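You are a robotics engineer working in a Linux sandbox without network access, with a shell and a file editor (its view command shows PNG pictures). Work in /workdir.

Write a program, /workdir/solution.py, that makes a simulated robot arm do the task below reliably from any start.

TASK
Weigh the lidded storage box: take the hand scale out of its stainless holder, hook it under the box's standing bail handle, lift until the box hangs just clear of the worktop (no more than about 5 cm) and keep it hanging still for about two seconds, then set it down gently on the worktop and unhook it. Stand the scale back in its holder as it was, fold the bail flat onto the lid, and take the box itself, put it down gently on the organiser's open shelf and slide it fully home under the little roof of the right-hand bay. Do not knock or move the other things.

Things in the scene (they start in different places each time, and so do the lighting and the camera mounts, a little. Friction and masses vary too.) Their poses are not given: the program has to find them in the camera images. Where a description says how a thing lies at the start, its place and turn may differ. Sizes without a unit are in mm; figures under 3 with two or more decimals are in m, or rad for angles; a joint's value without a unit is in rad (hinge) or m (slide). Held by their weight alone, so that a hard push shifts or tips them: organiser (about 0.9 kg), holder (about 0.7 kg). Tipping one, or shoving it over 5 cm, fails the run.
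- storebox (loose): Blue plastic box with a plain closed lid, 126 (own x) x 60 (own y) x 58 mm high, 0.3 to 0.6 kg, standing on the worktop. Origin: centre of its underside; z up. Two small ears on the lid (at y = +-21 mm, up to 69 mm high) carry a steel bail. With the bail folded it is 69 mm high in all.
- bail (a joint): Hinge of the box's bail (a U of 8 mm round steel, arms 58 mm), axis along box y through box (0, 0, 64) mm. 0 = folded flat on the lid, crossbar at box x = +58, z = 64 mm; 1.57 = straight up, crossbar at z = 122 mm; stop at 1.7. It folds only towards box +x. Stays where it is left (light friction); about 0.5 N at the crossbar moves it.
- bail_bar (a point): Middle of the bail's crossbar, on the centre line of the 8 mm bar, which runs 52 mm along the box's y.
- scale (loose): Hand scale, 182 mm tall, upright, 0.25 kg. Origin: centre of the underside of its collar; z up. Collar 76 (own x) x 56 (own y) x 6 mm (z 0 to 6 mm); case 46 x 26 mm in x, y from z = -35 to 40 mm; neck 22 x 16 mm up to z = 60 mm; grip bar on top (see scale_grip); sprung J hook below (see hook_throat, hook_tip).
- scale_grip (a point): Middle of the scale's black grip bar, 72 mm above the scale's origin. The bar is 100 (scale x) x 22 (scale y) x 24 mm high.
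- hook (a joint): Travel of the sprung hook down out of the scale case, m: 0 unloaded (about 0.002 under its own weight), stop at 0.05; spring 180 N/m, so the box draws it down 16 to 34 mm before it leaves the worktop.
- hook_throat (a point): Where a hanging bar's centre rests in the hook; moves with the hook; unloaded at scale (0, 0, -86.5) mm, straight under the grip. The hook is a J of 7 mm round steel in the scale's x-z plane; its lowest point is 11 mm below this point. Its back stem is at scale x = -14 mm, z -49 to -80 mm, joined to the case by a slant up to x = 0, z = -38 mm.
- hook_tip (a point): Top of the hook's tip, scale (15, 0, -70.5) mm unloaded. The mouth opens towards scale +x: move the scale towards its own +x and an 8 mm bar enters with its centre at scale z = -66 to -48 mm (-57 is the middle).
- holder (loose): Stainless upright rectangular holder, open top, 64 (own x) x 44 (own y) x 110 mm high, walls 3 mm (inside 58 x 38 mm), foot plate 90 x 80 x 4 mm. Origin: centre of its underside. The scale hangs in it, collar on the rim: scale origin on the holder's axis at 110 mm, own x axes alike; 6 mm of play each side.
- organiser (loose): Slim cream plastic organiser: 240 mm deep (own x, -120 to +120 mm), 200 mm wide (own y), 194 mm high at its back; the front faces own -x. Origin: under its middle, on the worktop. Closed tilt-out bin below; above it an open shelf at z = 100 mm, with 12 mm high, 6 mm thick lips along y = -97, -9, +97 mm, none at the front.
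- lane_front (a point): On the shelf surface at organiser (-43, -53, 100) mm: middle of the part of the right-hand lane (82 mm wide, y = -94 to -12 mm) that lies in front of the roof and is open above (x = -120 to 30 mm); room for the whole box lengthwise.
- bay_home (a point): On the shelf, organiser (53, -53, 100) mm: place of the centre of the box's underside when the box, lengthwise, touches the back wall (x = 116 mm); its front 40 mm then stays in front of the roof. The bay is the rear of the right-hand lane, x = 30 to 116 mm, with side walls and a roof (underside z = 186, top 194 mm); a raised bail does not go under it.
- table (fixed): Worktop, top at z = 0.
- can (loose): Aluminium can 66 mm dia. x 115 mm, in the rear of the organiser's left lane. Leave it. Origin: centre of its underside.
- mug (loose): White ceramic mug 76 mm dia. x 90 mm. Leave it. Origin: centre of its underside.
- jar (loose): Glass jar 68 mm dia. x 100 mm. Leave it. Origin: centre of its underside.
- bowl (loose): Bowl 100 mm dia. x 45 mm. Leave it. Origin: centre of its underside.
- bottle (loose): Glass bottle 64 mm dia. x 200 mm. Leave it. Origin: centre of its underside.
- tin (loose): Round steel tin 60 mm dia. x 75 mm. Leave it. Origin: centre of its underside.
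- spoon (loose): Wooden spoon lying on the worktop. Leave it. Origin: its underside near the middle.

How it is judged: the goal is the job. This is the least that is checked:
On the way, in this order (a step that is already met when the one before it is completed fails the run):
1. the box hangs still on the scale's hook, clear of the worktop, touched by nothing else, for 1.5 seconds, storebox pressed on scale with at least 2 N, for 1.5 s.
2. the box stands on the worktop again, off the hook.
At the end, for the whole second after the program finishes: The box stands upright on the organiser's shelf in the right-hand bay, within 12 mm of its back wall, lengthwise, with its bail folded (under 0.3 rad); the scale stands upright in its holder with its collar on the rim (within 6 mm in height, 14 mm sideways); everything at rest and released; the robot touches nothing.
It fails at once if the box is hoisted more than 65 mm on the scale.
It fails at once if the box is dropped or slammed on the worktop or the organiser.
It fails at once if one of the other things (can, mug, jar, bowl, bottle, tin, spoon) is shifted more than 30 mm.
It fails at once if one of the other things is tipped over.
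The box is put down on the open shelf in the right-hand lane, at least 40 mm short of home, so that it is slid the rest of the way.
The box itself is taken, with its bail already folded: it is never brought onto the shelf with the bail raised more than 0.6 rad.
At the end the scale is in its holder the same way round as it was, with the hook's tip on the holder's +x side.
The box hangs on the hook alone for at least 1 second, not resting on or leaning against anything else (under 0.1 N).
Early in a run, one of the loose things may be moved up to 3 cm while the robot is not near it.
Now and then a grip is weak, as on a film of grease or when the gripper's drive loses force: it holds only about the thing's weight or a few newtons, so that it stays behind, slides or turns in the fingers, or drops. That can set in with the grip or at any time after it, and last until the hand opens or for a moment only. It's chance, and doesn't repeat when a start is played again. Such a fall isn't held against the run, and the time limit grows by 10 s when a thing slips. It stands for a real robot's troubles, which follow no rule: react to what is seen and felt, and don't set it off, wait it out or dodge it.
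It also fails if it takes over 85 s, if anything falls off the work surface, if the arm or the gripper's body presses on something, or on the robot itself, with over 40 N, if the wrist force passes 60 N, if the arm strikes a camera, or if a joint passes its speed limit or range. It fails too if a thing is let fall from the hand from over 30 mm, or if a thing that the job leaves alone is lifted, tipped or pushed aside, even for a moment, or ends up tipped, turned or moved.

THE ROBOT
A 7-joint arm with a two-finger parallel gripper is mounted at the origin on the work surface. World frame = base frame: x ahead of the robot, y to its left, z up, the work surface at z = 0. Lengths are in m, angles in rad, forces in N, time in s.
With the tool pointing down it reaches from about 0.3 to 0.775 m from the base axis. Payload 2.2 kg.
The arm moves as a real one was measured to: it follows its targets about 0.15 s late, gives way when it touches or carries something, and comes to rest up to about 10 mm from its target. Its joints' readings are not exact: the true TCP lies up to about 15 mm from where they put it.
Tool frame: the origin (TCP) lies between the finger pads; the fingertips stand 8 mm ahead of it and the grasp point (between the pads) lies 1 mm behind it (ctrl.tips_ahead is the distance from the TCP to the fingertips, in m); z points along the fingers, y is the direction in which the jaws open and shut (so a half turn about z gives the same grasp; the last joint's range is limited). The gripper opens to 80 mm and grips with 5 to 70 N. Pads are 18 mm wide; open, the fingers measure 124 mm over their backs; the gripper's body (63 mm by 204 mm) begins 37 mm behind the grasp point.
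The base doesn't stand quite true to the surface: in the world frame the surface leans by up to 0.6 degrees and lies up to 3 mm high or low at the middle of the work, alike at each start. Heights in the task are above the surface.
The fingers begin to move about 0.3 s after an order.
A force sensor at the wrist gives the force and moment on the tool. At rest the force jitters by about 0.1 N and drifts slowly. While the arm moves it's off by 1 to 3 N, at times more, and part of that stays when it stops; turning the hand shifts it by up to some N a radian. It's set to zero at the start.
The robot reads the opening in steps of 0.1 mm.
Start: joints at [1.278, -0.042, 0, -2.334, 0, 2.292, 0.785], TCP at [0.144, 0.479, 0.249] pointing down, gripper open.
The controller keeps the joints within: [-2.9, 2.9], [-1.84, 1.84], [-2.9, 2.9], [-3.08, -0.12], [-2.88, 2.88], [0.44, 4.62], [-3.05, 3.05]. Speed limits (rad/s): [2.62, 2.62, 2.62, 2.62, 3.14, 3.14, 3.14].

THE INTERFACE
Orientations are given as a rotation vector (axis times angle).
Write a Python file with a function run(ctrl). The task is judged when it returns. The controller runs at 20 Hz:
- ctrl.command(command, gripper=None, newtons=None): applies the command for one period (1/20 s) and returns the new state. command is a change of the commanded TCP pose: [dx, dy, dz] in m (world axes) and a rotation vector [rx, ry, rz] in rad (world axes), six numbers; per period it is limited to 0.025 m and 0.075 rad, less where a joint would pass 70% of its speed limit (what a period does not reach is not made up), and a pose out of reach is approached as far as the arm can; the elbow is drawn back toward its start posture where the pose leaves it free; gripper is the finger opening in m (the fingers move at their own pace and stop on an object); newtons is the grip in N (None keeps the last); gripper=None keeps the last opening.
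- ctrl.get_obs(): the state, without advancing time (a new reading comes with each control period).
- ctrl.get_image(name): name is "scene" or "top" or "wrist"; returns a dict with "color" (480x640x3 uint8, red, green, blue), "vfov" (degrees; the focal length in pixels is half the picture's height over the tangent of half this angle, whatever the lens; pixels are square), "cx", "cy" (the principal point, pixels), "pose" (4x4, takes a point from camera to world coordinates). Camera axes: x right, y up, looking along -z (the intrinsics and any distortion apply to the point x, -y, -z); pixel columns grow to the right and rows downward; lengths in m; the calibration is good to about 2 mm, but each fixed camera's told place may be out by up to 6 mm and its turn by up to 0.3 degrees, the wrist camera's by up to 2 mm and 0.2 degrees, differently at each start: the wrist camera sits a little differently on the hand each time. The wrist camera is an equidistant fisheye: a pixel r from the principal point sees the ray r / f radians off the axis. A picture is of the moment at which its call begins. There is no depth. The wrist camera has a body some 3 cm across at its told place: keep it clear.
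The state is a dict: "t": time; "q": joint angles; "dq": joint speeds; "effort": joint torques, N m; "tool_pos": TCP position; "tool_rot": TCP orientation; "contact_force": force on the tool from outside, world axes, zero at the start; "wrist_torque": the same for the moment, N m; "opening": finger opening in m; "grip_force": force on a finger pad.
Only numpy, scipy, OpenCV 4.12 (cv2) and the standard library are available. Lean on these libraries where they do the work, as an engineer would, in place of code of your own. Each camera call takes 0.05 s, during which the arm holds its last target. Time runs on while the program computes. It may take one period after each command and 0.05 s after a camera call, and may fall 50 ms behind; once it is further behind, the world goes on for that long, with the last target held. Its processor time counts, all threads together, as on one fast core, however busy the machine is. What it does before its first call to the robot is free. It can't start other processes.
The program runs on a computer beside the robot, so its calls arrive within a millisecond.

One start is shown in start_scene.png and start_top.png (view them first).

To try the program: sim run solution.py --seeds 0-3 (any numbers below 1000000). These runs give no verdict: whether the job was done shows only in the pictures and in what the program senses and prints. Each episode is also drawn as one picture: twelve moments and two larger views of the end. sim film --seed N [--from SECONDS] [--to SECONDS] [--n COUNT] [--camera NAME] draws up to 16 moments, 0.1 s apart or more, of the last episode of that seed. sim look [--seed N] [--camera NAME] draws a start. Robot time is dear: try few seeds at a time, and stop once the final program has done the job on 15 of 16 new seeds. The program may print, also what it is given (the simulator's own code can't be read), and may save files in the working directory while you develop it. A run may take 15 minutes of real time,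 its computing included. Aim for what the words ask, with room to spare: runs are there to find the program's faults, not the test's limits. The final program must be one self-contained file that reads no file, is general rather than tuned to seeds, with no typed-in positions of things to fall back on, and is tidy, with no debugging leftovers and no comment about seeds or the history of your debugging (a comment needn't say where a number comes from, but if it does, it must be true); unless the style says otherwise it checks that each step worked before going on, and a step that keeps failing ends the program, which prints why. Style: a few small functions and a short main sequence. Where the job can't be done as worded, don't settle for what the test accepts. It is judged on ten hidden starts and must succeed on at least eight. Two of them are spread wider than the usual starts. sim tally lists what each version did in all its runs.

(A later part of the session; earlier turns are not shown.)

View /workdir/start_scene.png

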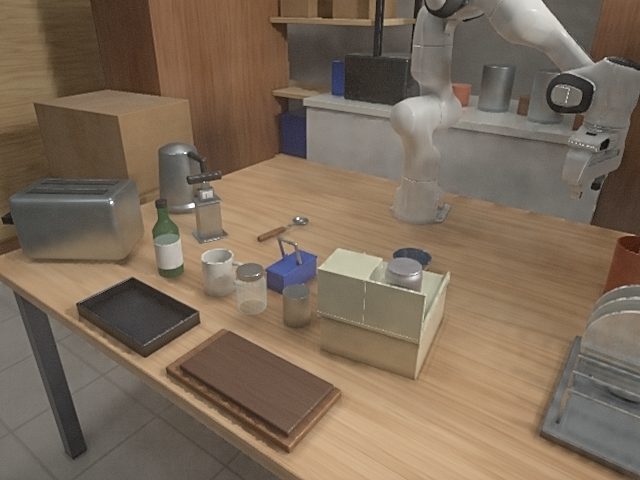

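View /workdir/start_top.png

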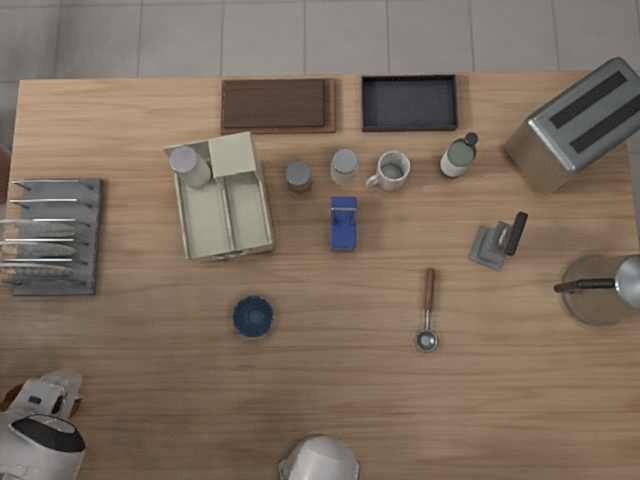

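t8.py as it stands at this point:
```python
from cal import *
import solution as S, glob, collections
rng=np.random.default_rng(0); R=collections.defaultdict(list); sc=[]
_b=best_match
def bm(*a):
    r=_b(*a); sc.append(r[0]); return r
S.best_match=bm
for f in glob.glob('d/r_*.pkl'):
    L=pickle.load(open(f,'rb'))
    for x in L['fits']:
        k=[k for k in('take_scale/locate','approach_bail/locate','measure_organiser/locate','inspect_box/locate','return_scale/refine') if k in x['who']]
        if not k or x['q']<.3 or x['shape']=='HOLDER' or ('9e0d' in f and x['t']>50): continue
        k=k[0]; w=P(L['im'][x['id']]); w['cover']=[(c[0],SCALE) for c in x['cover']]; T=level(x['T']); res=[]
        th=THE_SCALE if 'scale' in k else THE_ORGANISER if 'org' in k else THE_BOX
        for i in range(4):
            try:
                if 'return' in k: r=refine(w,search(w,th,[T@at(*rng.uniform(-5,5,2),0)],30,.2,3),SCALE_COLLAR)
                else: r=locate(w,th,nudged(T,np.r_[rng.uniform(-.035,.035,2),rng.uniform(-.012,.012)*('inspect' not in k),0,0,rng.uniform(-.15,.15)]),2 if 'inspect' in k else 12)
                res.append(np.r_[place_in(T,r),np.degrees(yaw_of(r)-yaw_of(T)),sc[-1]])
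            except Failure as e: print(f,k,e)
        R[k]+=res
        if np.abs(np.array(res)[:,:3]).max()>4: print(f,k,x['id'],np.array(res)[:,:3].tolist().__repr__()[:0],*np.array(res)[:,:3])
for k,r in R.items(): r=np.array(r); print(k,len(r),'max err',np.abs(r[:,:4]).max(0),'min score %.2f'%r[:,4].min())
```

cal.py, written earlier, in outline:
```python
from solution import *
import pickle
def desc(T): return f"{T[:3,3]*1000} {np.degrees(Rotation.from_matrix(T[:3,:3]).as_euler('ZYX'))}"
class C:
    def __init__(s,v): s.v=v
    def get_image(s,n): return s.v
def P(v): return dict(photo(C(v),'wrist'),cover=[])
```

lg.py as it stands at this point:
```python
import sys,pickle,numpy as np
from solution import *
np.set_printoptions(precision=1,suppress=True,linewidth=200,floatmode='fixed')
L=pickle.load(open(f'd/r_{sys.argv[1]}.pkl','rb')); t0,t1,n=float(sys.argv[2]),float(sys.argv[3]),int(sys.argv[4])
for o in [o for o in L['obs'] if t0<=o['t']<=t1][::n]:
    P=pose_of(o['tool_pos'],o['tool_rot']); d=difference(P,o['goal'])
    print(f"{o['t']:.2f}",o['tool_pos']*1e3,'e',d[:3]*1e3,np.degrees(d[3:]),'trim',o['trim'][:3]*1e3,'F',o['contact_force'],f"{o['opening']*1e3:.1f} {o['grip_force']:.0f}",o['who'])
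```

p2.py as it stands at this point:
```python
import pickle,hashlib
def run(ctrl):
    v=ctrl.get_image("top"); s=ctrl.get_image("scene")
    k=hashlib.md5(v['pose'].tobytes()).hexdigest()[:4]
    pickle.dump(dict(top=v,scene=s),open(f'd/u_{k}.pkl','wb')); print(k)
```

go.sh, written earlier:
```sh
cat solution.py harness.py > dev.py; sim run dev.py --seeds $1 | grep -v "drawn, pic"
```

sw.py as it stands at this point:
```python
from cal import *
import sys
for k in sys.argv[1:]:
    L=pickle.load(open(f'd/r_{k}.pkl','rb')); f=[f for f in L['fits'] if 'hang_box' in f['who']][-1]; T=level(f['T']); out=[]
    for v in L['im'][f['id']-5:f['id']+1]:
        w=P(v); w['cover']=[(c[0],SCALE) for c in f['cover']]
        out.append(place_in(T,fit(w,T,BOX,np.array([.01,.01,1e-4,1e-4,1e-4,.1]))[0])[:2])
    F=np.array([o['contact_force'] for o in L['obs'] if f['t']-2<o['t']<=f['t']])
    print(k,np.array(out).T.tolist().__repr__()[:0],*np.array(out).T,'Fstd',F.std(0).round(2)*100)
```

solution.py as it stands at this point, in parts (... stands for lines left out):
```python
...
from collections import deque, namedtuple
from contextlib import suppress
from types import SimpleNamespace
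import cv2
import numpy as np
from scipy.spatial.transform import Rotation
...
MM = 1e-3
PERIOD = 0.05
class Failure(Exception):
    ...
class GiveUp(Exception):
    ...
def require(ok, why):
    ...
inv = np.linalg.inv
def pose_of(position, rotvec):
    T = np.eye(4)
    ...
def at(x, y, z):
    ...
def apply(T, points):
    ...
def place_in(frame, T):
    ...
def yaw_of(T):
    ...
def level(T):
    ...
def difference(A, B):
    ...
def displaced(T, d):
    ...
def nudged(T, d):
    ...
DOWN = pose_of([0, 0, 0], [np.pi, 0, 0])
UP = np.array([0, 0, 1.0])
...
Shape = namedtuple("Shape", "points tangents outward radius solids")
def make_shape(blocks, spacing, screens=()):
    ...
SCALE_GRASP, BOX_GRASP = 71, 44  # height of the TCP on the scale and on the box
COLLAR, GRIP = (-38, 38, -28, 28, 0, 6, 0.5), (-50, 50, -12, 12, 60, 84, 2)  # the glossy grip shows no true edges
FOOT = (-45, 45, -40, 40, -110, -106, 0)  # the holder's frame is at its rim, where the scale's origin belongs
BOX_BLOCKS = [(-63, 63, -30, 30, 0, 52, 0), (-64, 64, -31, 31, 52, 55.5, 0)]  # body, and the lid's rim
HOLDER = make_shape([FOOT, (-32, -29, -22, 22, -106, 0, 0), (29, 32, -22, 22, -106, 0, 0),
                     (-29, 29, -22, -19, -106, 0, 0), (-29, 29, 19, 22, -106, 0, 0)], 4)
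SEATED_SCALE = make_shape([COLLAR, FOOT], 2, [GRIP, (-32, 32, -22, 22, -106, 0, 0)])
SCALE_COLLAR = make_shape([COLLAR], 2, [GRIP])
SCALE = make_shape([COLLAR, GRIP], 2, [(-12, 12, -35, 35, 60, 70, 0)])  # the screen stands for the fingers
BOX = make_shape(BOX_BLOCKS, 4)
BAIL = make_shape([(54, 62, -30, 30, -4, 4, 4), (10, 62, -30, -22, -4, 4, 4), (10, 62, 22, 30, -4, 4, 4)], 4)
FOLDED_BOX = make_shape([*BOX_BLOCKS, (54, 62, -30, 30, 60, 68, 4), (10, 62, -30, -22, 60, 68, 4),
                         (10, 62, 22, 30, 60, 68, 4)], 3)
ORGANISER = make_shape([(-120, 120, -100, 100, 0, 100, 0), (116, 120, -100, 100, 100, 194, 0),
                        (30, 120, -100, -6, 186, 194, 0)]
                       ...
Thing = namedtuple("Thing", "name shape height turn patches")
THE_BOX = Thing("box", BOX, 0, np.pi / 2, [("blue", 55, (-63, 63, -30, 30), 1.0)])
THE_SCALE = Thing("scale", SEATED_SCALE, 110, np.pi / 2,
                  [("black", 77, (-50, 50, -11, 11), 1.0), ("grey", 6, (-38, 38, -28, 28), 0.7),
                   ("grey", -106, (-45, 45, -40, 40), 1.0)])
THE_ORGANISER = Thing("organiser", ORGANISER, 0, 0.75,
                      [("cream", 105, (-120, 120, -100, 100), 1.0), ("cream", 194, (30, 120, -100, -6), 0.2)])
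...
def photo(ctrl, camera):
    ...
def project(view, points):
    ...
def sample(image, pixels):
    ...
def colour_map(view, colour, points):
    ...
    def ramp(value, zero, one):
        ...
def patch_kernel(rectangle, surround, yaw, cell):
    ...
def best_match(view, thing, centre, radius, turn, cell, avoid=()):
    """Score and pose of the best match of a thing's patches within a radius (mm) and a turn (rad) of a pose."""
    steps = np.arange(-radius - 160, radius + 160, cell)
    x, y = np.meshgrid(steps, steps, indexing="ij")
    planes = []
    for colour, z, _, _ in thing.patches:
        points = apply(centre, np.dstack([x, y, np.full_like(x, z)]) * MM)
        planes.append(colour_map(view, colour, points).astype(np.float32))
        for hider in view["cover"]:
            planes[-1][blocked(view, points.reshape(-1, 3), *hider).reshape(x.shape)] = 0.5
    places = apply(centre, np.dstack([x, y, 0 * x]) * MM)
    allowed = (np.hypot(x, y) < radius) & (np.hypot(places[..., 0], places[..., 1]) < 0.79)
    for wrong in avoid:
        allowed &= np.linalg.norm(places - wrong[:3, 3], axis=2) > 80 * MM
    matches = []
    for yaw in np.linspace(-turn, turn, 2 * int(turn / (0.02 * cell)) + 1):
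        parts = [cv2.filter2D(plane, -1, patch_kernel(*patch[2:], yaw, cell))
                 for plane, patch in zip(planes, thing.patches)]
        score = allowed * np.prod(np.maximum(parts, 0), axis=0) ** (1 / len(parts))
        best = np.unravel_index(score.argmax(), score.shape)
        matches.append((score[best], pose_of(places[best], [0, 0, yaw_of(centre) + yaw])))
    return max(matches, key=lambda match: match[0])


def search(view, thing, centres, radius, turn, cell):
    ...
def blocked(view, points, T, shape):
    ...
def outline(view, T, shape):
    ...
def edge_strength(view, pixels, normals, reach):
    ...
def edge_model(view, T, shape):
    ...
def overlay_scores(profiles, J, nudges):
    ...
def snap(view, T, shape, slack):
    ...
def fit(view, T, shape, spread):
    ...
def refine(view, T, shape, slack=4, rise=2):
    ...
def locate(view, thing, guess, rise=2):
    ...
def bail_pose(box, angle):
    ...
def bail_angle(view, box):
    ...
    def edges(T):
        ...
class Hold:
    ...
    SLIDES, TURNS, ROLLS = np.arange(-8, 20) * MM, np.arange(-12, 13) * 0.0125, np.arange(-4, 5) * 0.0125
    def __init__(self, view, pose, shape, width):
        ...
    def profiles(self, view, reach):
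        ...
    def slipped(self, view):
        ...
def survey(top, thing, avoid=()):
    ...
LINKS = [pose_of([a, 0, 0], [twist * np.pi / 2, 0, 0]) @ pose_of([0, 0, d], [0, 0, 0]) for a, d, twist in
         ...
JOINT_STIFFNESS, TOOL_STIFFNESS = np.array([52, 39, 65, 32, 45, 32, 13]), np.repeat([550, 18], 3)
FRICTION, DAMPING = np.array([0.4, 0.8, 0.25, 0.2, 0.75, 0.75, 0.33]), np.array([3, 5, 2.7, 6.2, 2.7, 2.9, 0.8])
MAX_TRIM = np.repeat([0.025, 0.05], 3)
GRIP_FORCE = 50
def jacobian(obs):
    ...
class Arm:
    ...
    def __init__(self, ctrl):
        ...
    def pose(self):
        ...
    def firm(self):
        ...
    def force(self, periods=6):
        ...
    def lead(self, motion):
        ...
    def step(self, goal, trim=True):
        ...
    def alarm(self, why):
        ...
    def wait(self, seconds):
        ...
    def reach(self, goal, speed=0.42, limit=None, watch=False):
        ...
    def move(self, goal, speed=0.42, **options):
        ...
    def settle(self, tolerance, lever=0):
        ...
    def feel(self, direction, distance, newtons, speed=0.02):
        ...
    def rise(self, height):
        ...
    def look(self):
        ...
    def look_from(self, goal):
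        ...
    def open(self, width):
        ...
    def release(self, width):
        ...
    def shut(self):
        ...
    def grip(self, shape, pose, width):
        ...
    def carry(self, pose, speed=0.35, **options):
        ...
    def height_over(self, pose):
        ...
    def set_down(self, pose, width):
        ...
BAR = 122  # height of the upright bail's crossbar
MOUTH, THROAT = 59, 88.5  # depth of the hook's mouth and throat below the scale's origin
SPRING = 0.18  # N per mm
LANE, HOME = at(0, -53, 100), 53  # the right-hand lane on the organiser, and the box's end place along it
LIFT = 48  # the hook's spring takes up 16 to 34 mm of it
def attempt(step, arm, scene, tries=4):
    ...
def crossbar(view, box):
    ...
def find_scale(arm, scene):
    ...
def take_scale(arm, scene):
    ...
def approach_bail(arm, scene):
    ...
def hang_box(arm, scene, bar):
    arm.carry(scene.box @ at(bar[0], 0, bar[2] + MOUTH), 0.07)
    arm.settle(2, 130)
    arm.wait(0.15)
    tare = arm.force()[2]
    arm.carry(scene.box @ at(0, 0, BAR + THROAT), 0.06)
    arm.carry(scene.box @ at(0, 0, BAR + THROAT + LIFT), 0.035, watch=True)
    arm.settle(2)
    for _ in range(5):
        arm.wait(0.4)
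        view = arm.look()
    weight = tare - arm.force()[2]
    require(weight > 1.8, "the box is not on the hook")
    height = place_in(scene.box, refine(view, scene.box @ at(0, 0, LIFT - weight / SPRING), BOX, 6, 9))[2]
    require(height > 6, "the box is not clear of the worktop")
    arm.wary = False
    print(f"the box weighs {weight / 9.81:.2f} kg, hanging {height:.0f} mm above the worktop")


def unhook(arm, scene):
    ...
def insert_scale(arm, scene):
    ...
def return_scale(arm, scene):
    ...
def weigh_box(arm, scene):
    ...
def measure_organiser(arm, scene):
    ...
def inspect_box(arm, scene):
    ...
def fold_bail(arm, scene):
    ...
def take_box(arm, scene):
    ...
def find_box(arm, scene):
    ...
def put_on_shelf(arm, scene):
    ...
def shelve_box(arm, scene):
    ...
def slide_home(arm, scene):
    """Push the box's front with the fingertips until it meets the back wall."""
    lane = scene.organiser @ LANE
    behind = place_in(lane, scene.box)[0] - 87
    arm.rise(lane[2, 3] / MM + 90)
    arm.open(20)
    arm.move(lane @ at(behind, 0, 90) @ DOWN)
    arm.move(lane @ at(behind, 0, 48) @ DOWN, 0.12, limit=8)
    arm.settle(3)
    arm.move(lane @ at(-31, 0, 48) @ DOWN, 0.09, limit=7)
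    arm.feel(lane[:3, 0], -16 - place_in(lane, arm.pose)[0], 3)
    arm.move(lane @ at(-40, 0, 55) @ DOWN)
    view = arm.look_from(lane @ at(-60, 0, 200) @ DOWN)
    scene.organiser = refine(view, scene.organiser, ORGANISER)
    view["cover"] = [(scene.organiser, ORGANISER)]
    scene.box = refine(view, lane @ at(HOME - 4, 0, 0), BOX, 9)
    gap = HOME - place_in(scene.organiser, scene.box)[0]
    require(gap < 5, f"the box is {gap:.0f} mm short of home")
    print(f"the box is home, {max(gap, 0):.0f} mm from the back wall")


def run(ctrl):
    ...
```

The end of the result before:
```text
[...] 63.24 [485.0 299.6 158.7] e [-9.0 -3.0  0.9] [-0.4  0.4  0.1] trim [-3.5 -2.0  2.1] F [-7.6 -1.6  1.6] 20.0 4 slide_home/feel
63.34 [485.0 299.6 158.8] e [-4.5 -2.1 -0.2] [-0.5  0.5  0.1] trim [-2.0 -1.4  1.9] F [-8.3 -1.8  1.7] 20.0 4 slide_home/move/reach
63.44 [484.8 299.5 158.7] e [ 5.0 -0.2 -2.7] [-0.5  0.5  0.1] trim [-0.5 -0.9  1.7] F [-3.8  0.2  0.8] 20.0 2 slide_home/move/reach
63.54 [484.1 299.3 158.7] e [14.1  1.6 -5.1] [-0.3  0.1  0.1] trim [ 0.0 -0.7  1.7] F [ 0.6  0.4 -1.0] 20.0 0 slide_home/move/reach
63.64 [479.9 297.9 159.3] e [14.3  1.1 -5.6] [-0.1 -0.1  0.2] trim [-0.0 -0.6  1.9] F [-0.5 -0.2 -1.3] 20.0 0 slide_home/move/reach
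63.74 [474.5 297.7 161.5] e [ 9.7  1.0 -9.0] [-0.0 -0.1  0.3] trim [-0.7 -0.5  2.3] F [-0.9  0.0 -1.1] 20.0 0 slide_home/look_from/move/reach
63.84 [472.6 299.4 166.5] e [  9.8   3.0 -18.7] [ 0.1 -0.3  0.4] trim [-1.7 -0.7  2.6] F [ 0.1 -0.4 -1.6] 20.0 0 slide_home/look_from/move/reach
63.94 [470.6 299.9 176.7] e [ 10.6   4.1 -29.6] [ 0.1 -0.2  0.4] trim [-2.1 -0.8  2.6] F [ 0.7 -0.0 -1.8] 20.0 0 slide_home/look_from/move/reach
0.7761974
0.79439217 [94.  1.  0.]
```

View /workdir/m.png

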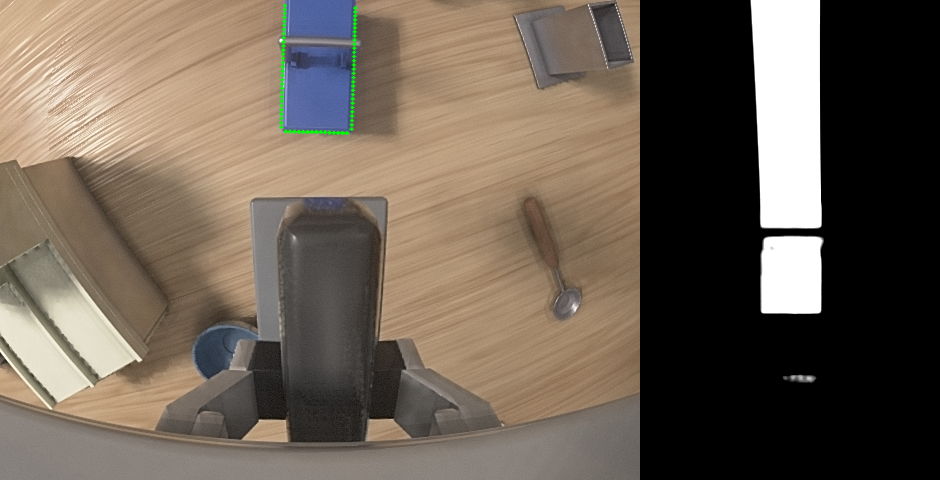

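```bash
cd /workdir && python3 - <<'E'
s=open('solution.py').read()
def r(a,b):
    global s
    assert s.count(a)==1,a
    s=s.replace(a,b)
r('''        planes.append(colour_map(view, colour, points).astype(np.float32))
        for hider in view["cover"]:
            planes[-1][blocked(view, points.reshape(-1, 3), *hider).reshape(x.shape)] = 0.5
''','''        unseen = (np.abs(project(view, points) - [320, 240]) > [320, 240]).any(-1)
        for hider in view["cover"]:
            unseen |= blocked(view, points.reshape(-1, 3), *hider).reshape(x.shape)
        planes.append(np.where(unseen, 0.5, colour_map(view, colour, points)).astype(np.float32))
''')
r('''    weight = tare - arm.force()[2]
''','''    scene.weight = weight = tare - arm.force()[2]
''')
r('''0.09, limit=7)''','''0.09, limit=5 + 1.1 * scene.weight)  # more than its friction''')
open('solution.py','w').write(s)
E
python3 t8.py; python3 t5.py | head -24 | cut -c1-130
```

```text
d/r_9e0d.pkl measure_organiser/locate 37  [-7.1  0.   0.1] [-1.8  0.1  0.2] [-7.3  0.1  0.2] [-0.1 -0.  -0.1]
d/r_4c7f.pkl measure_organiser/locate 37  [-15.8   0.   -0.1] [-16.2   0.1  -0.1] [-16.1   0.1  -0.1] [-15.9   0.1  -0.1]
d/r_1bad.pkl measure_organiser/locate 37  [-14.5   0.    0.2] [-18.7  -0.    0.2] [-14.5   0.    0.2] [-10.8  -0.    0.2]
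d/r_eb99.pkl measure_organiser/locate 37  [-13.2  -0.    0.4] [-3.4 -0.   0.4] [-9.1 -0.   0.4] [-7.9 -0.1  0.4]
d/r_6024.pkl measure_organiser/locate 24  [-4.9  0.   0.4] [-24.9   0.2   0.3] [-24.6   0.2   0.3] [-0.4  0.   0.1]
d/r_703d.pkl measure_organiser/locate 37  [-30.8  -1.1   4.9] [-32.3  -1.7  -1.6] [-29.   -1.1   1.8] [-33.   -2.2   2.4]
d/r_e356.pkl measure_organiser/locate 37  [-30.7   0.    0.2] [-7.9 -0.   0.3] [-7.7 -0.   0.3] [-10.6  -0.    0.3]
d/r_d976.pkl measure_organiser/locate 37  [-12.   -0.    0.3] [-12.   -0.    0.3] [-12.1  -0.    0.3] [-12.1  -0.    0.3]
d/r_71ca.pkl measure_organiser/locate 37  [-16.1   0.2  -0. ] [-16.1   0.1  -0. ] [-37.7   0.3  -0.3] [-16.2   0.2  -0. ]
d/r_9272.pkl measure_organiser/locate 37  [-20.5   0.1  -0. ] [-7.3  0.1  0.1] [-7.9  0.1  0.1] [-20.5   0.1  -0. ]
d/r_a9b6.pkl measure_organiser/locate 37  [-32.    0.    0.1] [-35.2   0.    0.1] [-32.2   0.    0.1] [-32.6   0.1   0.2]
d/r_afc6.pkl measure_organiser/locate 37  [-42.    0.2  -0.2] [-42.2   0.2  -0.2] [-34.5   0.2  -0.1] [-41.2   0.2  -0.2]
d/r_0c3f.pkl take_scale/locate 12  [-0.4  0.5  7.4] [0.1 0.1 1.1] [-0.   0.5  6. ] [0.  0.  0.5]
d/r_0c3f.pkl measure_organiser/locate 48  [-10.7   0.1   0.1] [-10.6   0.1   0. ] [-10.    0.1   0.1] [-10.7   0.1   0.1]
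d/r_cfcb.pkl measure_organiser/locate 37  [-38.7   0.2  -0.2] [-38.6   0.2  -0.2] [-38.6   0.2  -0.2] [-34.   -1.3   1.7]
d/r_fef5.pkl measure_organiser/locate 45  [-10.6   0.    0.1] [-9.8  0.   0.2] [-15.1   0.1   0.1] [-10.4   0.    0.2]
d/r_254a.pkl measure_organiser/locate 37  [-14.9   0.1   0.2] [-14.9   0.    0.2] [-15.4   0.1   0.2] [-14.8   0.    0.2]
d/r_2b25.pkl measure_organiser/locate 37  [-0.  0. -0.] [ 0. -0.  0.] [-16.4  -0.    0.1] [-0.  0. -0.]
d/r_6745.pkl measure_organiser/locate 39  [-0.  0. -0.] [-0.  0.  0.] [-4.8 -0.1  0.4] [-0.  0. -0.]
d/r_37b7.pkl measure_organiser/locate 24  [0. 0. 0.] [ 0. -0.  0.] [-0.  0. -0.] [-33.9  -0.    0.1]
d/r_7dad.pkl measure_organiser/locate 41  [-40.3   0.1  -0.1] [-15.4   0.1   0.1] [-25.4   0.1   0.1] [-21.7   0.1  -0. ]
take_scale/locate 108 max err [1.6 0.5 7.4 1.3] min score 0.70
approach_bail/locate 96 max err [0.2 0.1 3.2 0. ] min score 0.73
return_scale/refine 112 max err [1.6 0.4 3.5 1.5] min score 0.69
measure_organiser/locate 84 max err [42.2  2.2  4.9  4.4] min score 0.61
inspect_box/locate 100 max err [2.6 0.5 2.8 0.4] min score 0.86
0  | 0.90 0.570 -0.082  -28 | 0.74 0.438 -0.304   28 alt 0.41 | 0.82 0.588 0.356   -7
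1  | 0.85 0.450 -0.130  -14 | 0.77 0.456 -0.376   28 alt 0.36 | 0.81 0.474 0.302    0
2  | 0.88 0.426 -0.046    0 | 0.72 0.558 -0.304  -14 alt 0.51 | 0.83 0.432 0.410   14
3  | 0.93 0.576 0.050  -14 | 0.75 0.504 -0.448   14 alt 0.36 | 0.80 0.468 0.326   -7
4  | 0.89 0.432 0.050   14 | 0.76 0.426 -0.340   21 alt 0.44 | 0.82 0.552 0.278   -7
5  | 0.89 0.510 -0.106  -28 | 0.74 0.534 -0.448   28 alt 0.46 | 0.79 0.582 0.386   -7
6  | 0.84 0.540 -0.172   21 | 0.74 0.600 -0.334  -35 alt 0.40 | 0.85 0.630 0.206    0
7  | 0.92 0.528 -0.016    0 | 0.66 0.522 -0.214    0 alt 0.43 | 0.78 0.510 0.416    0
8  | 0.84 0.462 -0.172  -28 | 0.74 0.522 -0.442   -7 alt 0.42 | 0.80 0.516 0.398    7
9  | 0.86 0.468 0.104  -14 | 0.74 0.468 -0.226  -14 alt 0.45 | 0.79 0.486 0.350   -7
10  | 0.84 0.516 -0.112  -21 | 0.71 0.486 -0.400  -21 alt 0.51 | 0.83 0.528 0.380    7
11  | 0.89 0.432 0.044   14 | 0.70 0.462 -0.496    7 alt 0.34 | 0.81 0.474 0.278   -7
12  | 0.86 0.480 0.110   28 | 0.75 0.468 -0.298    7 alt 0.49 | 0.80 0.534 0.356   -7
13  | 0.87 0.516 -0.136    0 | 0.72 0.468 -0.448  -35 alt 0.41 | 0.74 0.546 0.350   14
14  | 0.86 0.510 -0.022   21 | 0.73 0.486 -0.442  -21 alt 0.43 | 0.79 0.528 0.416   -7
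15  | 0.92 0.558 0.032  -21 | 0.69 0.540 -0.250    0 alt 0.36 | 0.78 0.486 0.410   14
16  | 0.88 0.450 0.050   28 | 0.71 0.552 -0.358    7 alt 0.44 | 0.81 0.480 0.302    0
17  | 0.94 0.462 -0.148    0 | 0.69 0.600 -0.256   21 alt 0.45 | 0.81 0.528 0.392   -7
18  | 0.86 0.510 -0.076    0 | 0.71 0.462 -0.412   -7 alt 0.49 | 0.82 0.516 0.386    0
19  | 0.86 0.534 -0.004    0 | 0.73 0.540 -0.448  -21 alt 0.36 | 0.81 0.552 0.290   -7
20  | 0.91 0.414 -0.130  -28 | 0.77 0.384 -0.412   14 alt 0.36 | 0.79 0.552 0.212    7
21  | 0.83 0.564 -0.142  -21 | 0.79 0.360 -0.328    0 alt 0.31 | 0.80 0.474 0.338   -7
22  | 0.91 0.444 0.038    7 | 0.68 0.462 -0.376   -7 alt 0.40 | 0.81 0.540 0.284    7
23  | 0.92 0.516 -0.094    0 | 0.79 0.444 -0.442    7 alt 0.46 | 0.80 0.474 0.380   -7
```

```bash
cd /workdir && python3 - <<'E'
s=open('solution.py').read()
def r(a,b):
    global s
    assert s.count(a)==1,a
    s=s.replace(a,b)
r('''        unseen = (np.abs(project(view, points) - [320, 240]) > [320, 240]).any(-1)
        for hider in view["cover"]:
            unseen |= blocked(view, points.reshape(-1, 3), *hider).reshape(x.shape)
        planes.append(np.where(unseen, 0.5, colour_map(view, colour, points)).astype(np.float32))
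''','''        plane = colour_map(view, colour, points).astype(np.float32)
        plane[(np.abs(project(view, points) - [320, 240]) > [320, 240]).any(-1)] *= 0.85  # only the border, repeated
        for hider in view["cover"]:
            plane[blocked(view, points.reshape(-1, 3), *hider).reshape(x.shape)] = 0.5
        planes.append(plane)
''')
open('solution.py','w').write(s)
E
python3 t8.py; cat > u5.py <<'E'
from cal import *
out=[]
for k in('afc6','703d'):
    L=pickle.load(open(f'd/r_{k}.pkl','rb')); x=[x for x in L['fits'] if 'measure_org' in x['who']][0]
    out.append(ov(P(L['im'][x['id']]),level(x['T']),ORGANISER,1,(0,0,640,480)))
cv2.imwrite('m.png',np.hstack(out))
E
python3 u5.py
```

View /workdir/m.png

```text
d/r_0c3f.pkl take_scale/locate 12  [-0.4  0.5  7.4] [0.1 0.1 1.1] [-0.   0.5  6. ] [0.  0.  0.5]
take_scale/locate 108 max err [1.6 0.5 7.4 1.3] min score 0.70
approach_bail/locate 96 max err [0.2 0.1 3.2 0. ] min score 0.76
return_scale/refine 112 max err [1.6 0.4 3.5 1.5] min score 0.69
measure_organiser/locate 84 max err [0. 0. 0. 0.] min score 0.67
inspect_box/locate 100 max err [2.6 0.5 2.8 0.4] min score 0.86
```

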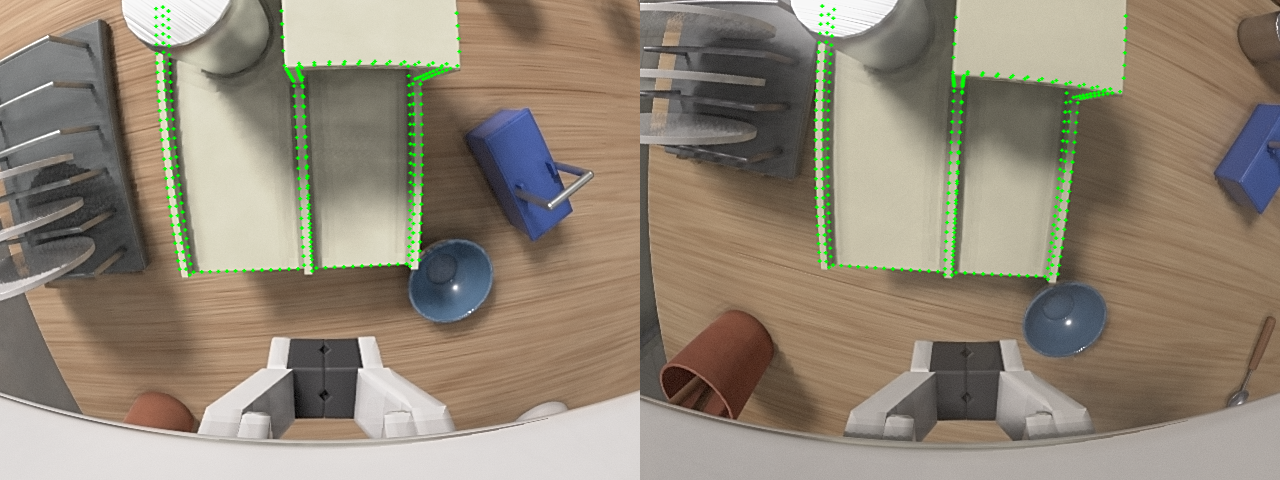

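```bash
cd /workdir && cat solution.py harness.py > dev2.py && cat >> dev2.py <<'E'
_sv=survey
def survey(top,thing,avoid=()):
    return at(330,140,110) if thing is THE_SCALE and not avoid else _sv(top,thing,avoid)
E
sim run dev2.py --seeds 100 | grep -v "drawn, pic"; sh go.sh 103
```

```text
seed 100: ran (55.77 s, 1.32 s of it while the program computed)
  peaks (forces smoothed over 0.04 s; joint_speed as a share of its limit): {'wrist_N': 7.66, 'joint_speed': 0.49}
  printed:
    [2.5] find_scale: the scale is not to be seen
    [20.7] the box weighs 0.45 kg, hanging 27 mm above the worktop
    [54.3] the box is home, 1 mm from the back wall
    [54.3] done after 54 s
    [54.3] weak [] maxF (4.8, 8.3, 'weigh_box/take_scale/grip/wait')
    [54.3] log 773d
1 run
seed 103: ran (57.78 s, 1.53 s of it while the program computed)
  peaks (forces smoothed over 0.04 s; joint_speed as a share of its limit): {'wrist_N': 16.19, 'joint_speed': 0.51}
  printed:
    [20.8] the box weighs 0.61 kg, hanging 20 mm above the worktop
    [56.3] the box is home, 1 mm from the back wall
    [56.3] done after 56 s
    [56.3] weak [] maxF (6.9, 44.4, 'shelve_box/take_box/grip/shut/wait')
    [56.3] log 2b25
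1 run
```

```bash
cd /workdir && python3 - <<'E'
import pickle,numpy as np
L=pickle.load(open('d/r_2b25.pkl','rb'))
for o in sorted(L['obs'],key=lambda o:-np.linalg.norm(o['contact_force']))[:8]: print(round(o['t'],2),o['contact_force'].round(1),o['who'])
E
python3 lg.py 2b25 51.8 55.4 2 | cut -c1-160
```

```text
54.83 [-13.3  -2.9   9.2] slide_home/move/reach
54.77 [-12.9  -3.    8.7] slide_home/move/reach
54.73 [-12.1  -2.7   8.6] slide_home/feel
54.88 [-10.3  -1.1   8.7] slide_home/move/reach
53.83 [-10.   -1.8   8.7] slide_home/feel
54.67 [-10.7  -2.3   7.4] slide_home/feel
53.77 [-9.2 -1.5  8.1] slide_home/feel
54.62 [-9.8 -1.7  7.3] slide_home/feel
51.83 [371.6 277.5 162.1] e [-0.9 -0.7  4.3] [-0.0  0.2  0.0] trim [1.0 0.5 2.5] F [-0.6  0.8 -1.4] 20.0 0 slide_home/settle
51.92 [371.5 277.2 157.2] e [-0.9 -0.9 -0.7] [-0.1  0.4 -0.0] trim [1.2 0.6 2.5] F [-0.8  0.1 -1.3] 20.0 0 slide_home/settle
52.02 [371.7 277.5 156.7] e [-1.0 -0.7 -1.2] [-0.0  0.4 -0.0] trim [1.4 0.8 2.8] F [ 0.1  0.3 -0.3] 20.0 0 slide_home/move/reach
52.12 [371.8 278.1 156.9] e [-2.8 -0.5 -1.0] [ 0.0  0.3 -0.0] trim [1.6 1.0 3.1] F [-0.4  0.2 -0.6] 20.0 0 slide_home/move/reach
52.23 [373.4 278.7 158.1] e [-4.7 -0.6  0.2] [ 0.1  0.1 -0.1] trim [1.8 1.0 3.3] F [-0.7 -0.9 -0.9] 20.0 0 slide_home/move/reach
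52.33 [377.2 279.5 160.4] e [-5.8 -0.8  2.5] [ 0.3 -0.2 -0.3] trim [1.8 0.9 3.2] F [-0.2 -0.3 -0.5] 20.0 0 slide_home/move/reach
52.42 [382.2 280.5 161.7] e [-7.0 -1.0  3.9] [ 0.5 -0.4 -0.5] trim [1.6 0.8 2.7] F [-0.2 -0.2  0.3] 20.0 0 slide_home/move/reach
52.52 [387.7 281.7 161.5] e [-8.7 -1.3  3.6] [ 0.6 -0.4 -0.5] trim [1.4 0.7 2.2] F [-7.5 -1.6  8.0] 20.0 5 slide_home/move/reach
52.62 [389.9 282.4 161.4] e [-14.3  -2.1   3.5] [ 0.2  0.1 -0.5] trim [1.3 0.6 1.9] F [-5.3 -1.1  0.3] 20.0 2 slide_home/move/reach
52.73 [395.2 283.8 161.4] e [-17.3  -2.5   3.6] [ 0.1  0.3 -0.5] trim [1.6 0.6 1.6] F [-5.7 -1.1  1.3] 20.0 3 slide_home/move/reach
52.83 [403.1 285.5 161.5] e [-18.1  -2.5   3.6] [ 0.2  0.3 -0.4] trim [2.0 0.6 1.3] F [-6.7 -1.7  2.7] 20.0 3 slide_home/move/reach
52.92 [412.0 287.5 161.6] e [-18.0  -2.3   3.7] [ 0.2  0.3 -0.4] trim [2.4 0.6 1.0] F [-5.0 -1.3  3.1] 20.0 3 slide_home/move/reach
53.02 [420.9 289.5 161.7] e [-17.6  -2.0   3.8] [ 0.1  0.3 -0.3] trim [2.8 0.6 0.7] F [-5.9 -3.0  3.6] 20.0 4 slide_home/move/reach
53.12 [429.5 291.4 161.7] e [-17.1  -1.7   3.9] [ 0.1  0.3 -0.3] trim [3.2 0.5 0.4] F [-6.8 -2.3  4.5] 20.0 4 slide_home/move/reach
53.23 [437.8 293.2 161.8] e [-16.4  -1.4   3.9] [ 0.1  0.3 -0.3] trim [3.5 0.5 0.1] F [-7.5 -1.4  4.6] 20.0 4 slide_home/move/reach
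53.33 [445.6 294.9 161.9] e [-15.3  -1.1   4.0] [ 0.1  0.3 -0.2] trim [ 4.0  0.4 -0.2] F [-7.9 -1.2  5.0] 20.0 4 slide_home/move/reach
53.42 [452.6 296.4 162.0] e [-13.8  -0.7   4.1] [ 0.1  0.3 -0.2] trim [ 4.5  0.3 -0.6] F [-7.5 -1.6  4.8] 20.0 4 slide_home/move/reach
53.52 [458.7 297.6 162.0] e [-12.0  -0.3   4.1] [ 0.1  0.2 -0.1] trim [ 5.1  0.2 -1.1] F [-8.3 -1.6  6.6] 20.0 4 slide_home/move/reach
53.62 [463.7 298.5 162.1] e [-9.8  0.0  4.2] [ 0.1  0.2 -0.1] trim [ 5.8 -0.0 -1.8] F [-9.0 -1.4  7.0] 20.0 5 slide_home/move/reach
53.73 [467.3 299.1 162.1] e [-7.2  0.4  4.2] [ 0.1  0.1 -0.0] trim [ 6.8 -0.2 -2.5] F [-8.7 -1.0  7.4] 20.0 5 slide_home/move/reach
53.83 [469.3 299.4 162.0] e [-7.1  0.3  4.1] [0.1 0.1 0.0] trim [ 6.8 -0.2 -2.5] F [-10.0  -1.8   8.7] 20.0 5 slide_home/feel
53.92 [470.9 299.6 162.0] e [-7.5  0.1  4.1] [0.1 0.0 0.0] trim [ 6.8 -0.2 -2.5] F [-8.8 -1.4  7.4] 20.0 5 slide_home/feel
54.02 [472.7 299.9 162.0] e [-7.5  0.0  4.1] [0.1 0.0 0.1] trim [ 6.8 -0.2 -2.5] F [-9.0 -1.2  7.2] 20.0 5 slide_home/feel
54.12 [474.7 300.2 162.0] e [-7.5 -0.0  4.1] [0.1 0.0 0.1] trim [ 6.8 -0.2 -2.5] F [-9.0 -1.3  7.0] 20.0 5 slide_home/feel
54.23 [476.7 300.6 162.0] e [-7.5 -0.1  4.2] [0.1 0.0 0.1] trim [ 6.8 -0.2 -2.5] F [-8.7 -1.4  7.2] 20.0 5 slide_home/feel
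54.33 [478.7 300.9 162.1] e [-7.5 -0.1  4.2] [0.1 0.0 0.1] trim [ 6.8 -0.2 -2.5] F [-8.4 -1.6  7.4] 20.0 5 slide_home/feel
54.42 [480.7 301.3 162.1] e [-7.5 -0.1  4.2] [0.0 0.0 0.1] trim [ 6.8 -0.2 -2.5] F [-9.2 -1.9  7.2] 20.0 5 slide_home/feel
54.52 [482.6 301.7 162.1] e [-7.5 -0.2  4.2] [0.0 0.0 0.1] trim [ 6.8 -0.2 -2.5] F [-9.1 -1.4  7.4] 20.0 5 slide_home/feel
54.62 [484.6 302.0 162.1] e [-7.5 -0.2  4.2] [0.0 0.0 0.1] trim [ 6.8 -0.2 -2.5] F [-9.8 -1.7  7.3] 20.0 5 slide_home/feel
54.73 [484.9 302.0 162.2] e [-9.2 -0.6  4.3] [-0.1  0.2  0.1] trim [ 6.8 -0.2 -2.5] F [-12.1  -2.7   8.6] 20.0 6 slide_home/feel
54.83 [484.9 302.0 162.2] e [-4.7  0.3  3.2] [-0.2  0.4  0.1] trim [ 8.3 -0.2 -3.5] F [-13.3  -2.9   9.2] 20.0 7 slide_home/move/reach
54.92 [484.7 301.9 161.8] e [4.9 2.1 0.4] [-0.2  0.4  0.1] trim [ 9.9 -0.1 -4.3] F [-8.0 -0.1  6.7] 20.0 4 slide_home/move/reach
55.02 [484.2 301.4 159.6] e [14.2  3.6 -4.2] [ 0.0 -0.0  0.1] trim [10.4 -0.1 -4.6] F [1.0 0.7 0.2] 20.0 0 slide_home/move/reach
55.12 [481.4 299.4 155.6] e [15.8  2.5 -9.3] [ 0.1 -0.3  0.1] trim [10.3 -0.1 -4.4] F [-1.1  0.2 -1.4] 20.0 0 slide_home/move/reach
55.23 [478.0 298.0 154.9] e [ 13.1   1.3 -15.5] [ 0.1 -0.2  0.2] trim [ 9.3 -0.2 -3.4] F [-0.2 -0.1 -1.5] 20.0 0 slide_home/look_from/move/reach
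55.33 [477.4 299.3 160.0] e [ 14.5   2.9 -25.2] [ 0.2 -0.5  0.3] trim [ 7.8 -0.3 -2.2] F [ 0.0  0.1 -2.2] 20.0 0 slide_home/look_from/move/reach
```

```bash
cd /workdir && python3 - <<'E'
s=open('solution.py').read()
a='''    arm.move(lane @ at(behind, 0, 48) @ DOWN, 0.12, limit=8)
'''
assert a in s
s=s.replace(a,a.replace('48','44'))
s=s.replace('''"""Push the box's front with the fingertips until it meets the back wall."""''','''"""Push the box to the back wall with the fingertips, rising a little so as not to press it down."""''')
open('solution.py','w').write(s)
E
python3 -m pyflakes solution.py; awk 'length>120' solution.py; sim run solution.py --seeds 110-113
```

```text
seed 110: ran (62.7 s, 1.5 s of it while the program computed)
  peaks (forces smoothed over 0.04 s; joint_speed as a share of its limit): {'wrist_N': 9.69, 'joint_speed': 0.49}
  printed:
    weigh_box: the grip has gone weak
    the box weighs 0.58 kg, hanging 21 mm above the worktop
    the box is home, 2 mm from the back wall
    done after 61 s
seed 111: ran (57.42 s, 1.17 s of it while the program computed)
  peaks (forces smoothed over 0.04 s; joint_speed as a share of its limit): {'wrist_N': 9.78, 'joint_speed': 0.3}
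  printed:
    the box weighs 0.49 kg, hanging 23 mm above the worktop
    the box is home, 1 mm from the back wall
    done after 56 s
seed 112: ran (56.61 s, 1.01 s of it while the program computed)
  peaks (forces smoothed over 0.04 s; joint_speed as a share of its limit): {'wrist_N': 8.63, 'joint_speed': 0.38}
  printed:
    the box weighs 0.42 kg, hanging 27 mm above the worktop
    the box is home, 1 mm from the back wall
    done after 55 s
seed 113: ran (59.29 s, 1.09 s of it while the program computed)
  peaks (forces smoothed over 0.04 s; joint_speed as a share of its limit): {'wrist_N': 7.72, 'joint_speed': 0.43}
  printed:
    the box weighs 0.56 kg, hanging 27 mm above the worktop
    the box is home, 1 mm from the back wall
    done after 58 s
seed 110 drawn, picture: /workdir/pics/film_68_110.png
seed 111 drawn, picture: /workdir/pics/film_68_111.png
seed 112 drawn, picture: /workdir/pics/film_68_112.png
seed 113 drawn, picture: /workdir/pics/film_68_113.png
4 run
```

```bash
cd /workdir && sim run solution.py --seeds 114-117 | grep -v drawn; cat > ends.py <<'E'
import cv2,sys,glob,numpy as np
ims=[cv2.imread(sorted(glob.glob(f'pics/film_*_{s}.png'),key=lambda f:int(f.split('_')[1]))[-1])[675:] for s in sys.argv[1:]]
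ims=[cv2.resize(i,None,fx=.8,fy=.8,interpolation=cv2.INTER_AREA) for i in ims]
cv2.imwrite('m.png',np.vstack([np.hstack(ims[i:i+2]) for i in range(0,len(ims),2)]))
E
python3 ends.py 110 111 112 113 114 115 116 117
```

View /workdir/m.png

```text
seed 114: ran (58.31 s, 1.16 s of it while the program computed)
  peaks (forces smoothed over 0.04 s; joint_speed as a share of its limit): {'wrist_N': 8.86, 'joint_speed': 0.58}
  printed:
    the box weighs 0.37 kg, hanging 32 mm above the worktop
    the box is home, 1 mm from the back wall
    done after 57 s
seed 115: ran (74.75 s, 1.05 s of it while the program computed)
  peaks (forces smoothed over 0.04 s; joint_speed as a share of its limit): {'wrist_N': 7.66, 'joint_speed': 0.41}
  printed:
    weigh_box: the grip has gone weak
    the box weighs 0.48 kg, hanging 29 mm above the worktop
    shelve_box: the grip has gone weak
    the box is home, 1 mm from the back wall
    done after 73 s
seed 116: ran (55.86 s, 0.96 s of it while the program computed)
  peaks (forces smoothed over 0.04 s; joint_speed as a share of its limit): {'wrist_N': 9.63, 'joint_speed': 0.53}
  printed:
    the box weighs 0.62 kg, hanging 15 mm above the worktop
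    the box is home, 1 mm from the back wall
    done after 55 s
seed 117: stopped at 35.67 s: the arm or the gripper's body pressed on something with over 40 N (gripper body/arm wrist3 on scale_c4) (35.67 s, 0.99 s of it while the program computed)
  peaks (forces smoothed over 0.04 s; joint_speed as a share of its limit): {'wrist_N': 41.14, 'joint_speed': 0.51}
  printed:
    the box weighs 0.54 kg, hanging 24 mm above the worktop
4 run
```

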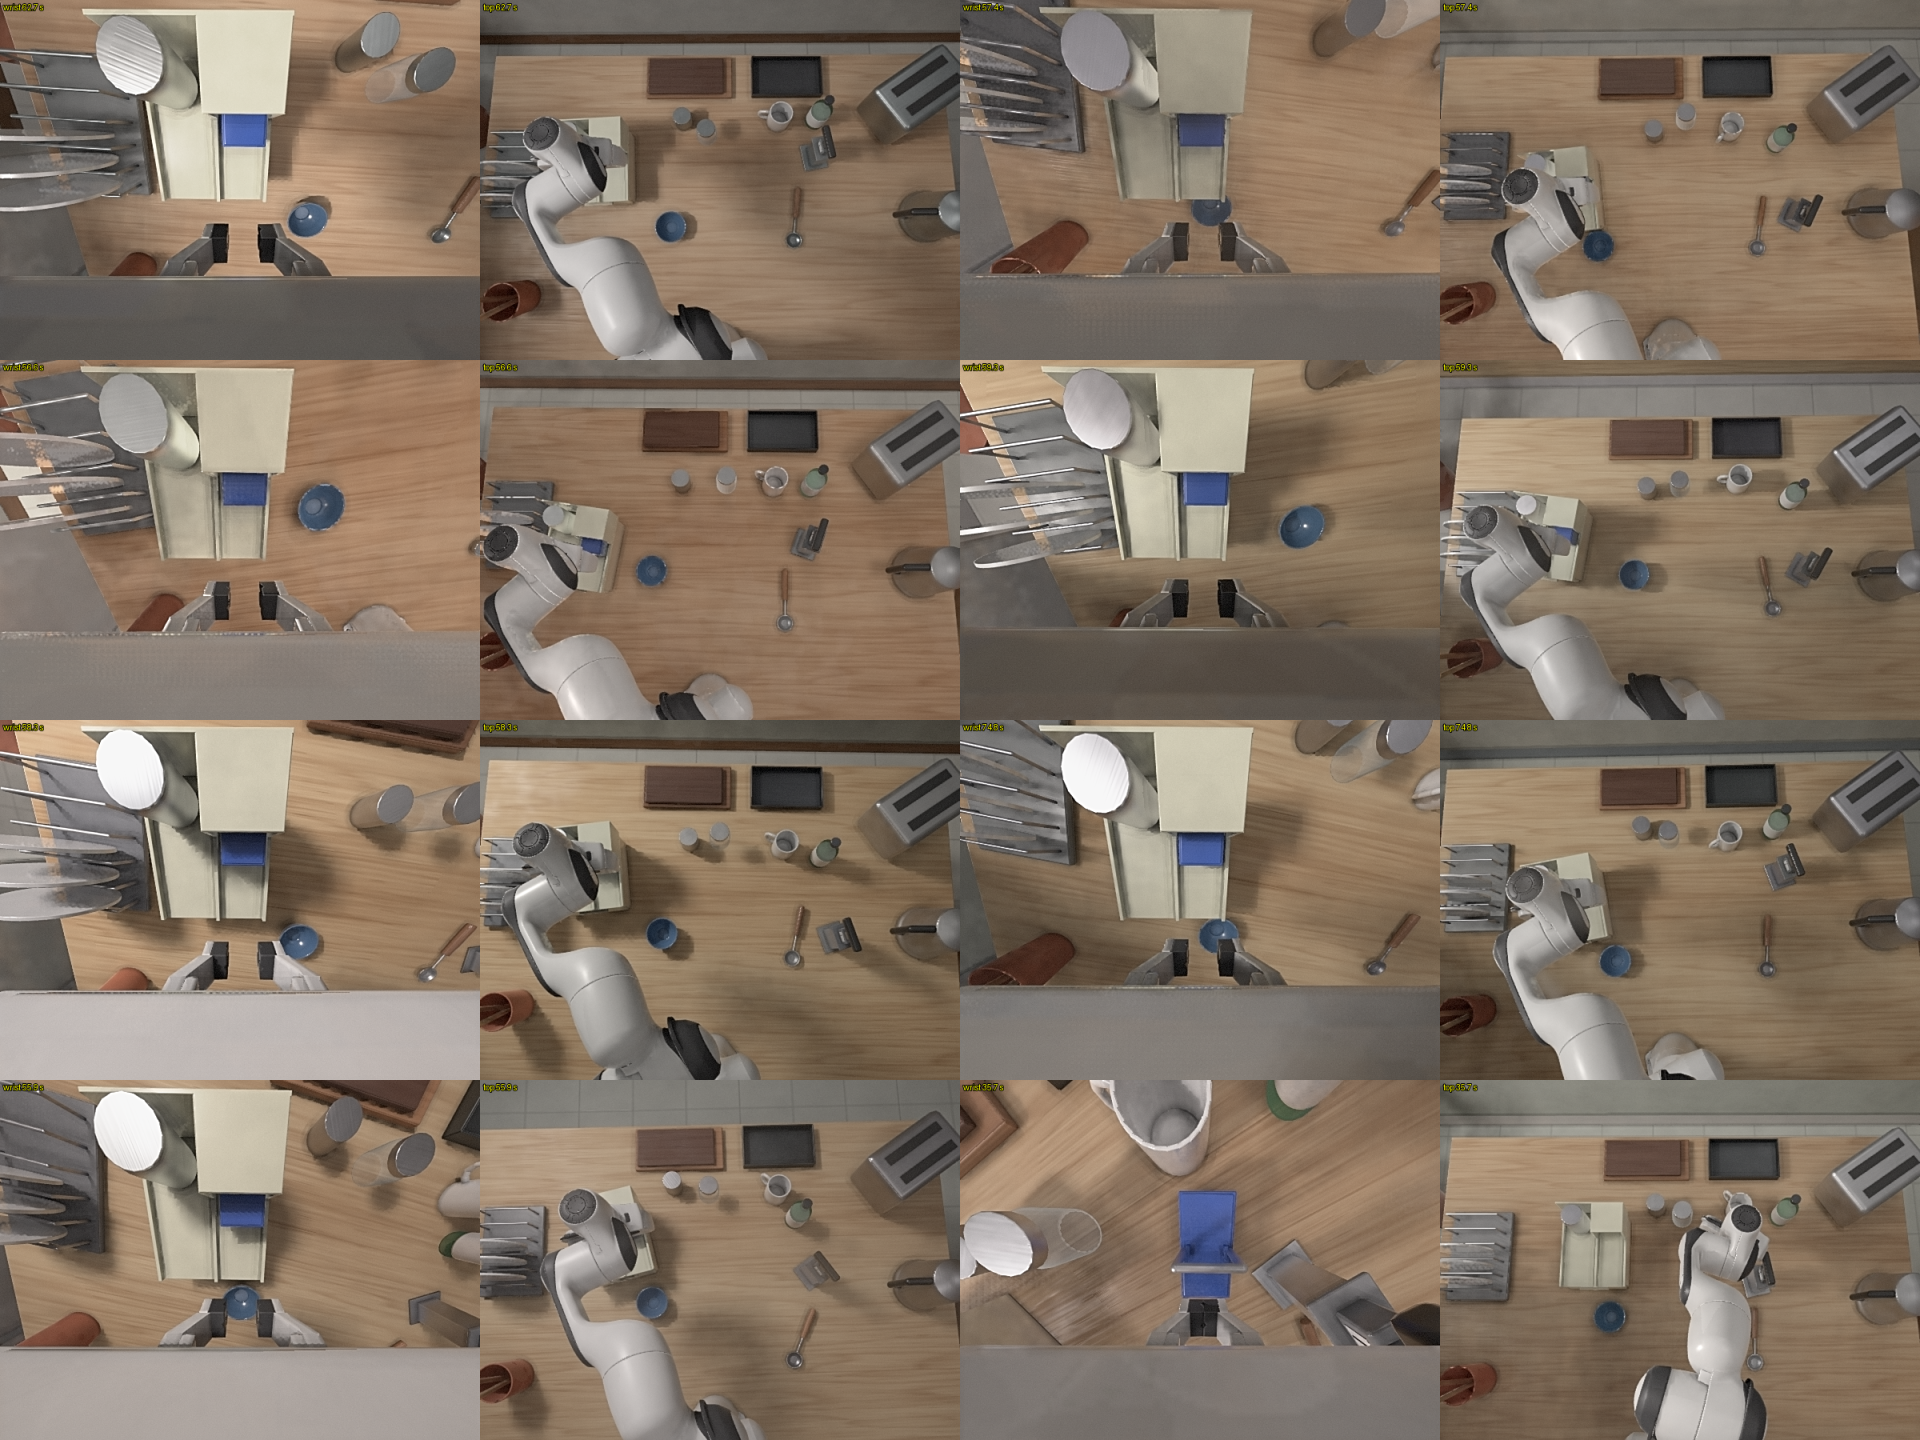

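```bash
cd /workdir && sim run p2.py --seeds 117 | tail -3; sim film --seed 117 --help | head -20; sim look --seed 117 --camera top
```

View /workdir/pics/film_68_117.png

```text
  printed:
    5d09
1 run
usage: sim film [-h] [--seed SEED] [--from START] [--to STOP] [--n N]
                [--camera CAMERA]

options:
  -h, --help       show this help message and exit
  --seed SEED
  --from START
  --to STOP
  --n N
  --camera CAMERA
picture: /workdir/pics/look_19.png
```

```text
The path /workdir/pics/film_68_117.png does not exist. Please provide a valid path.
```

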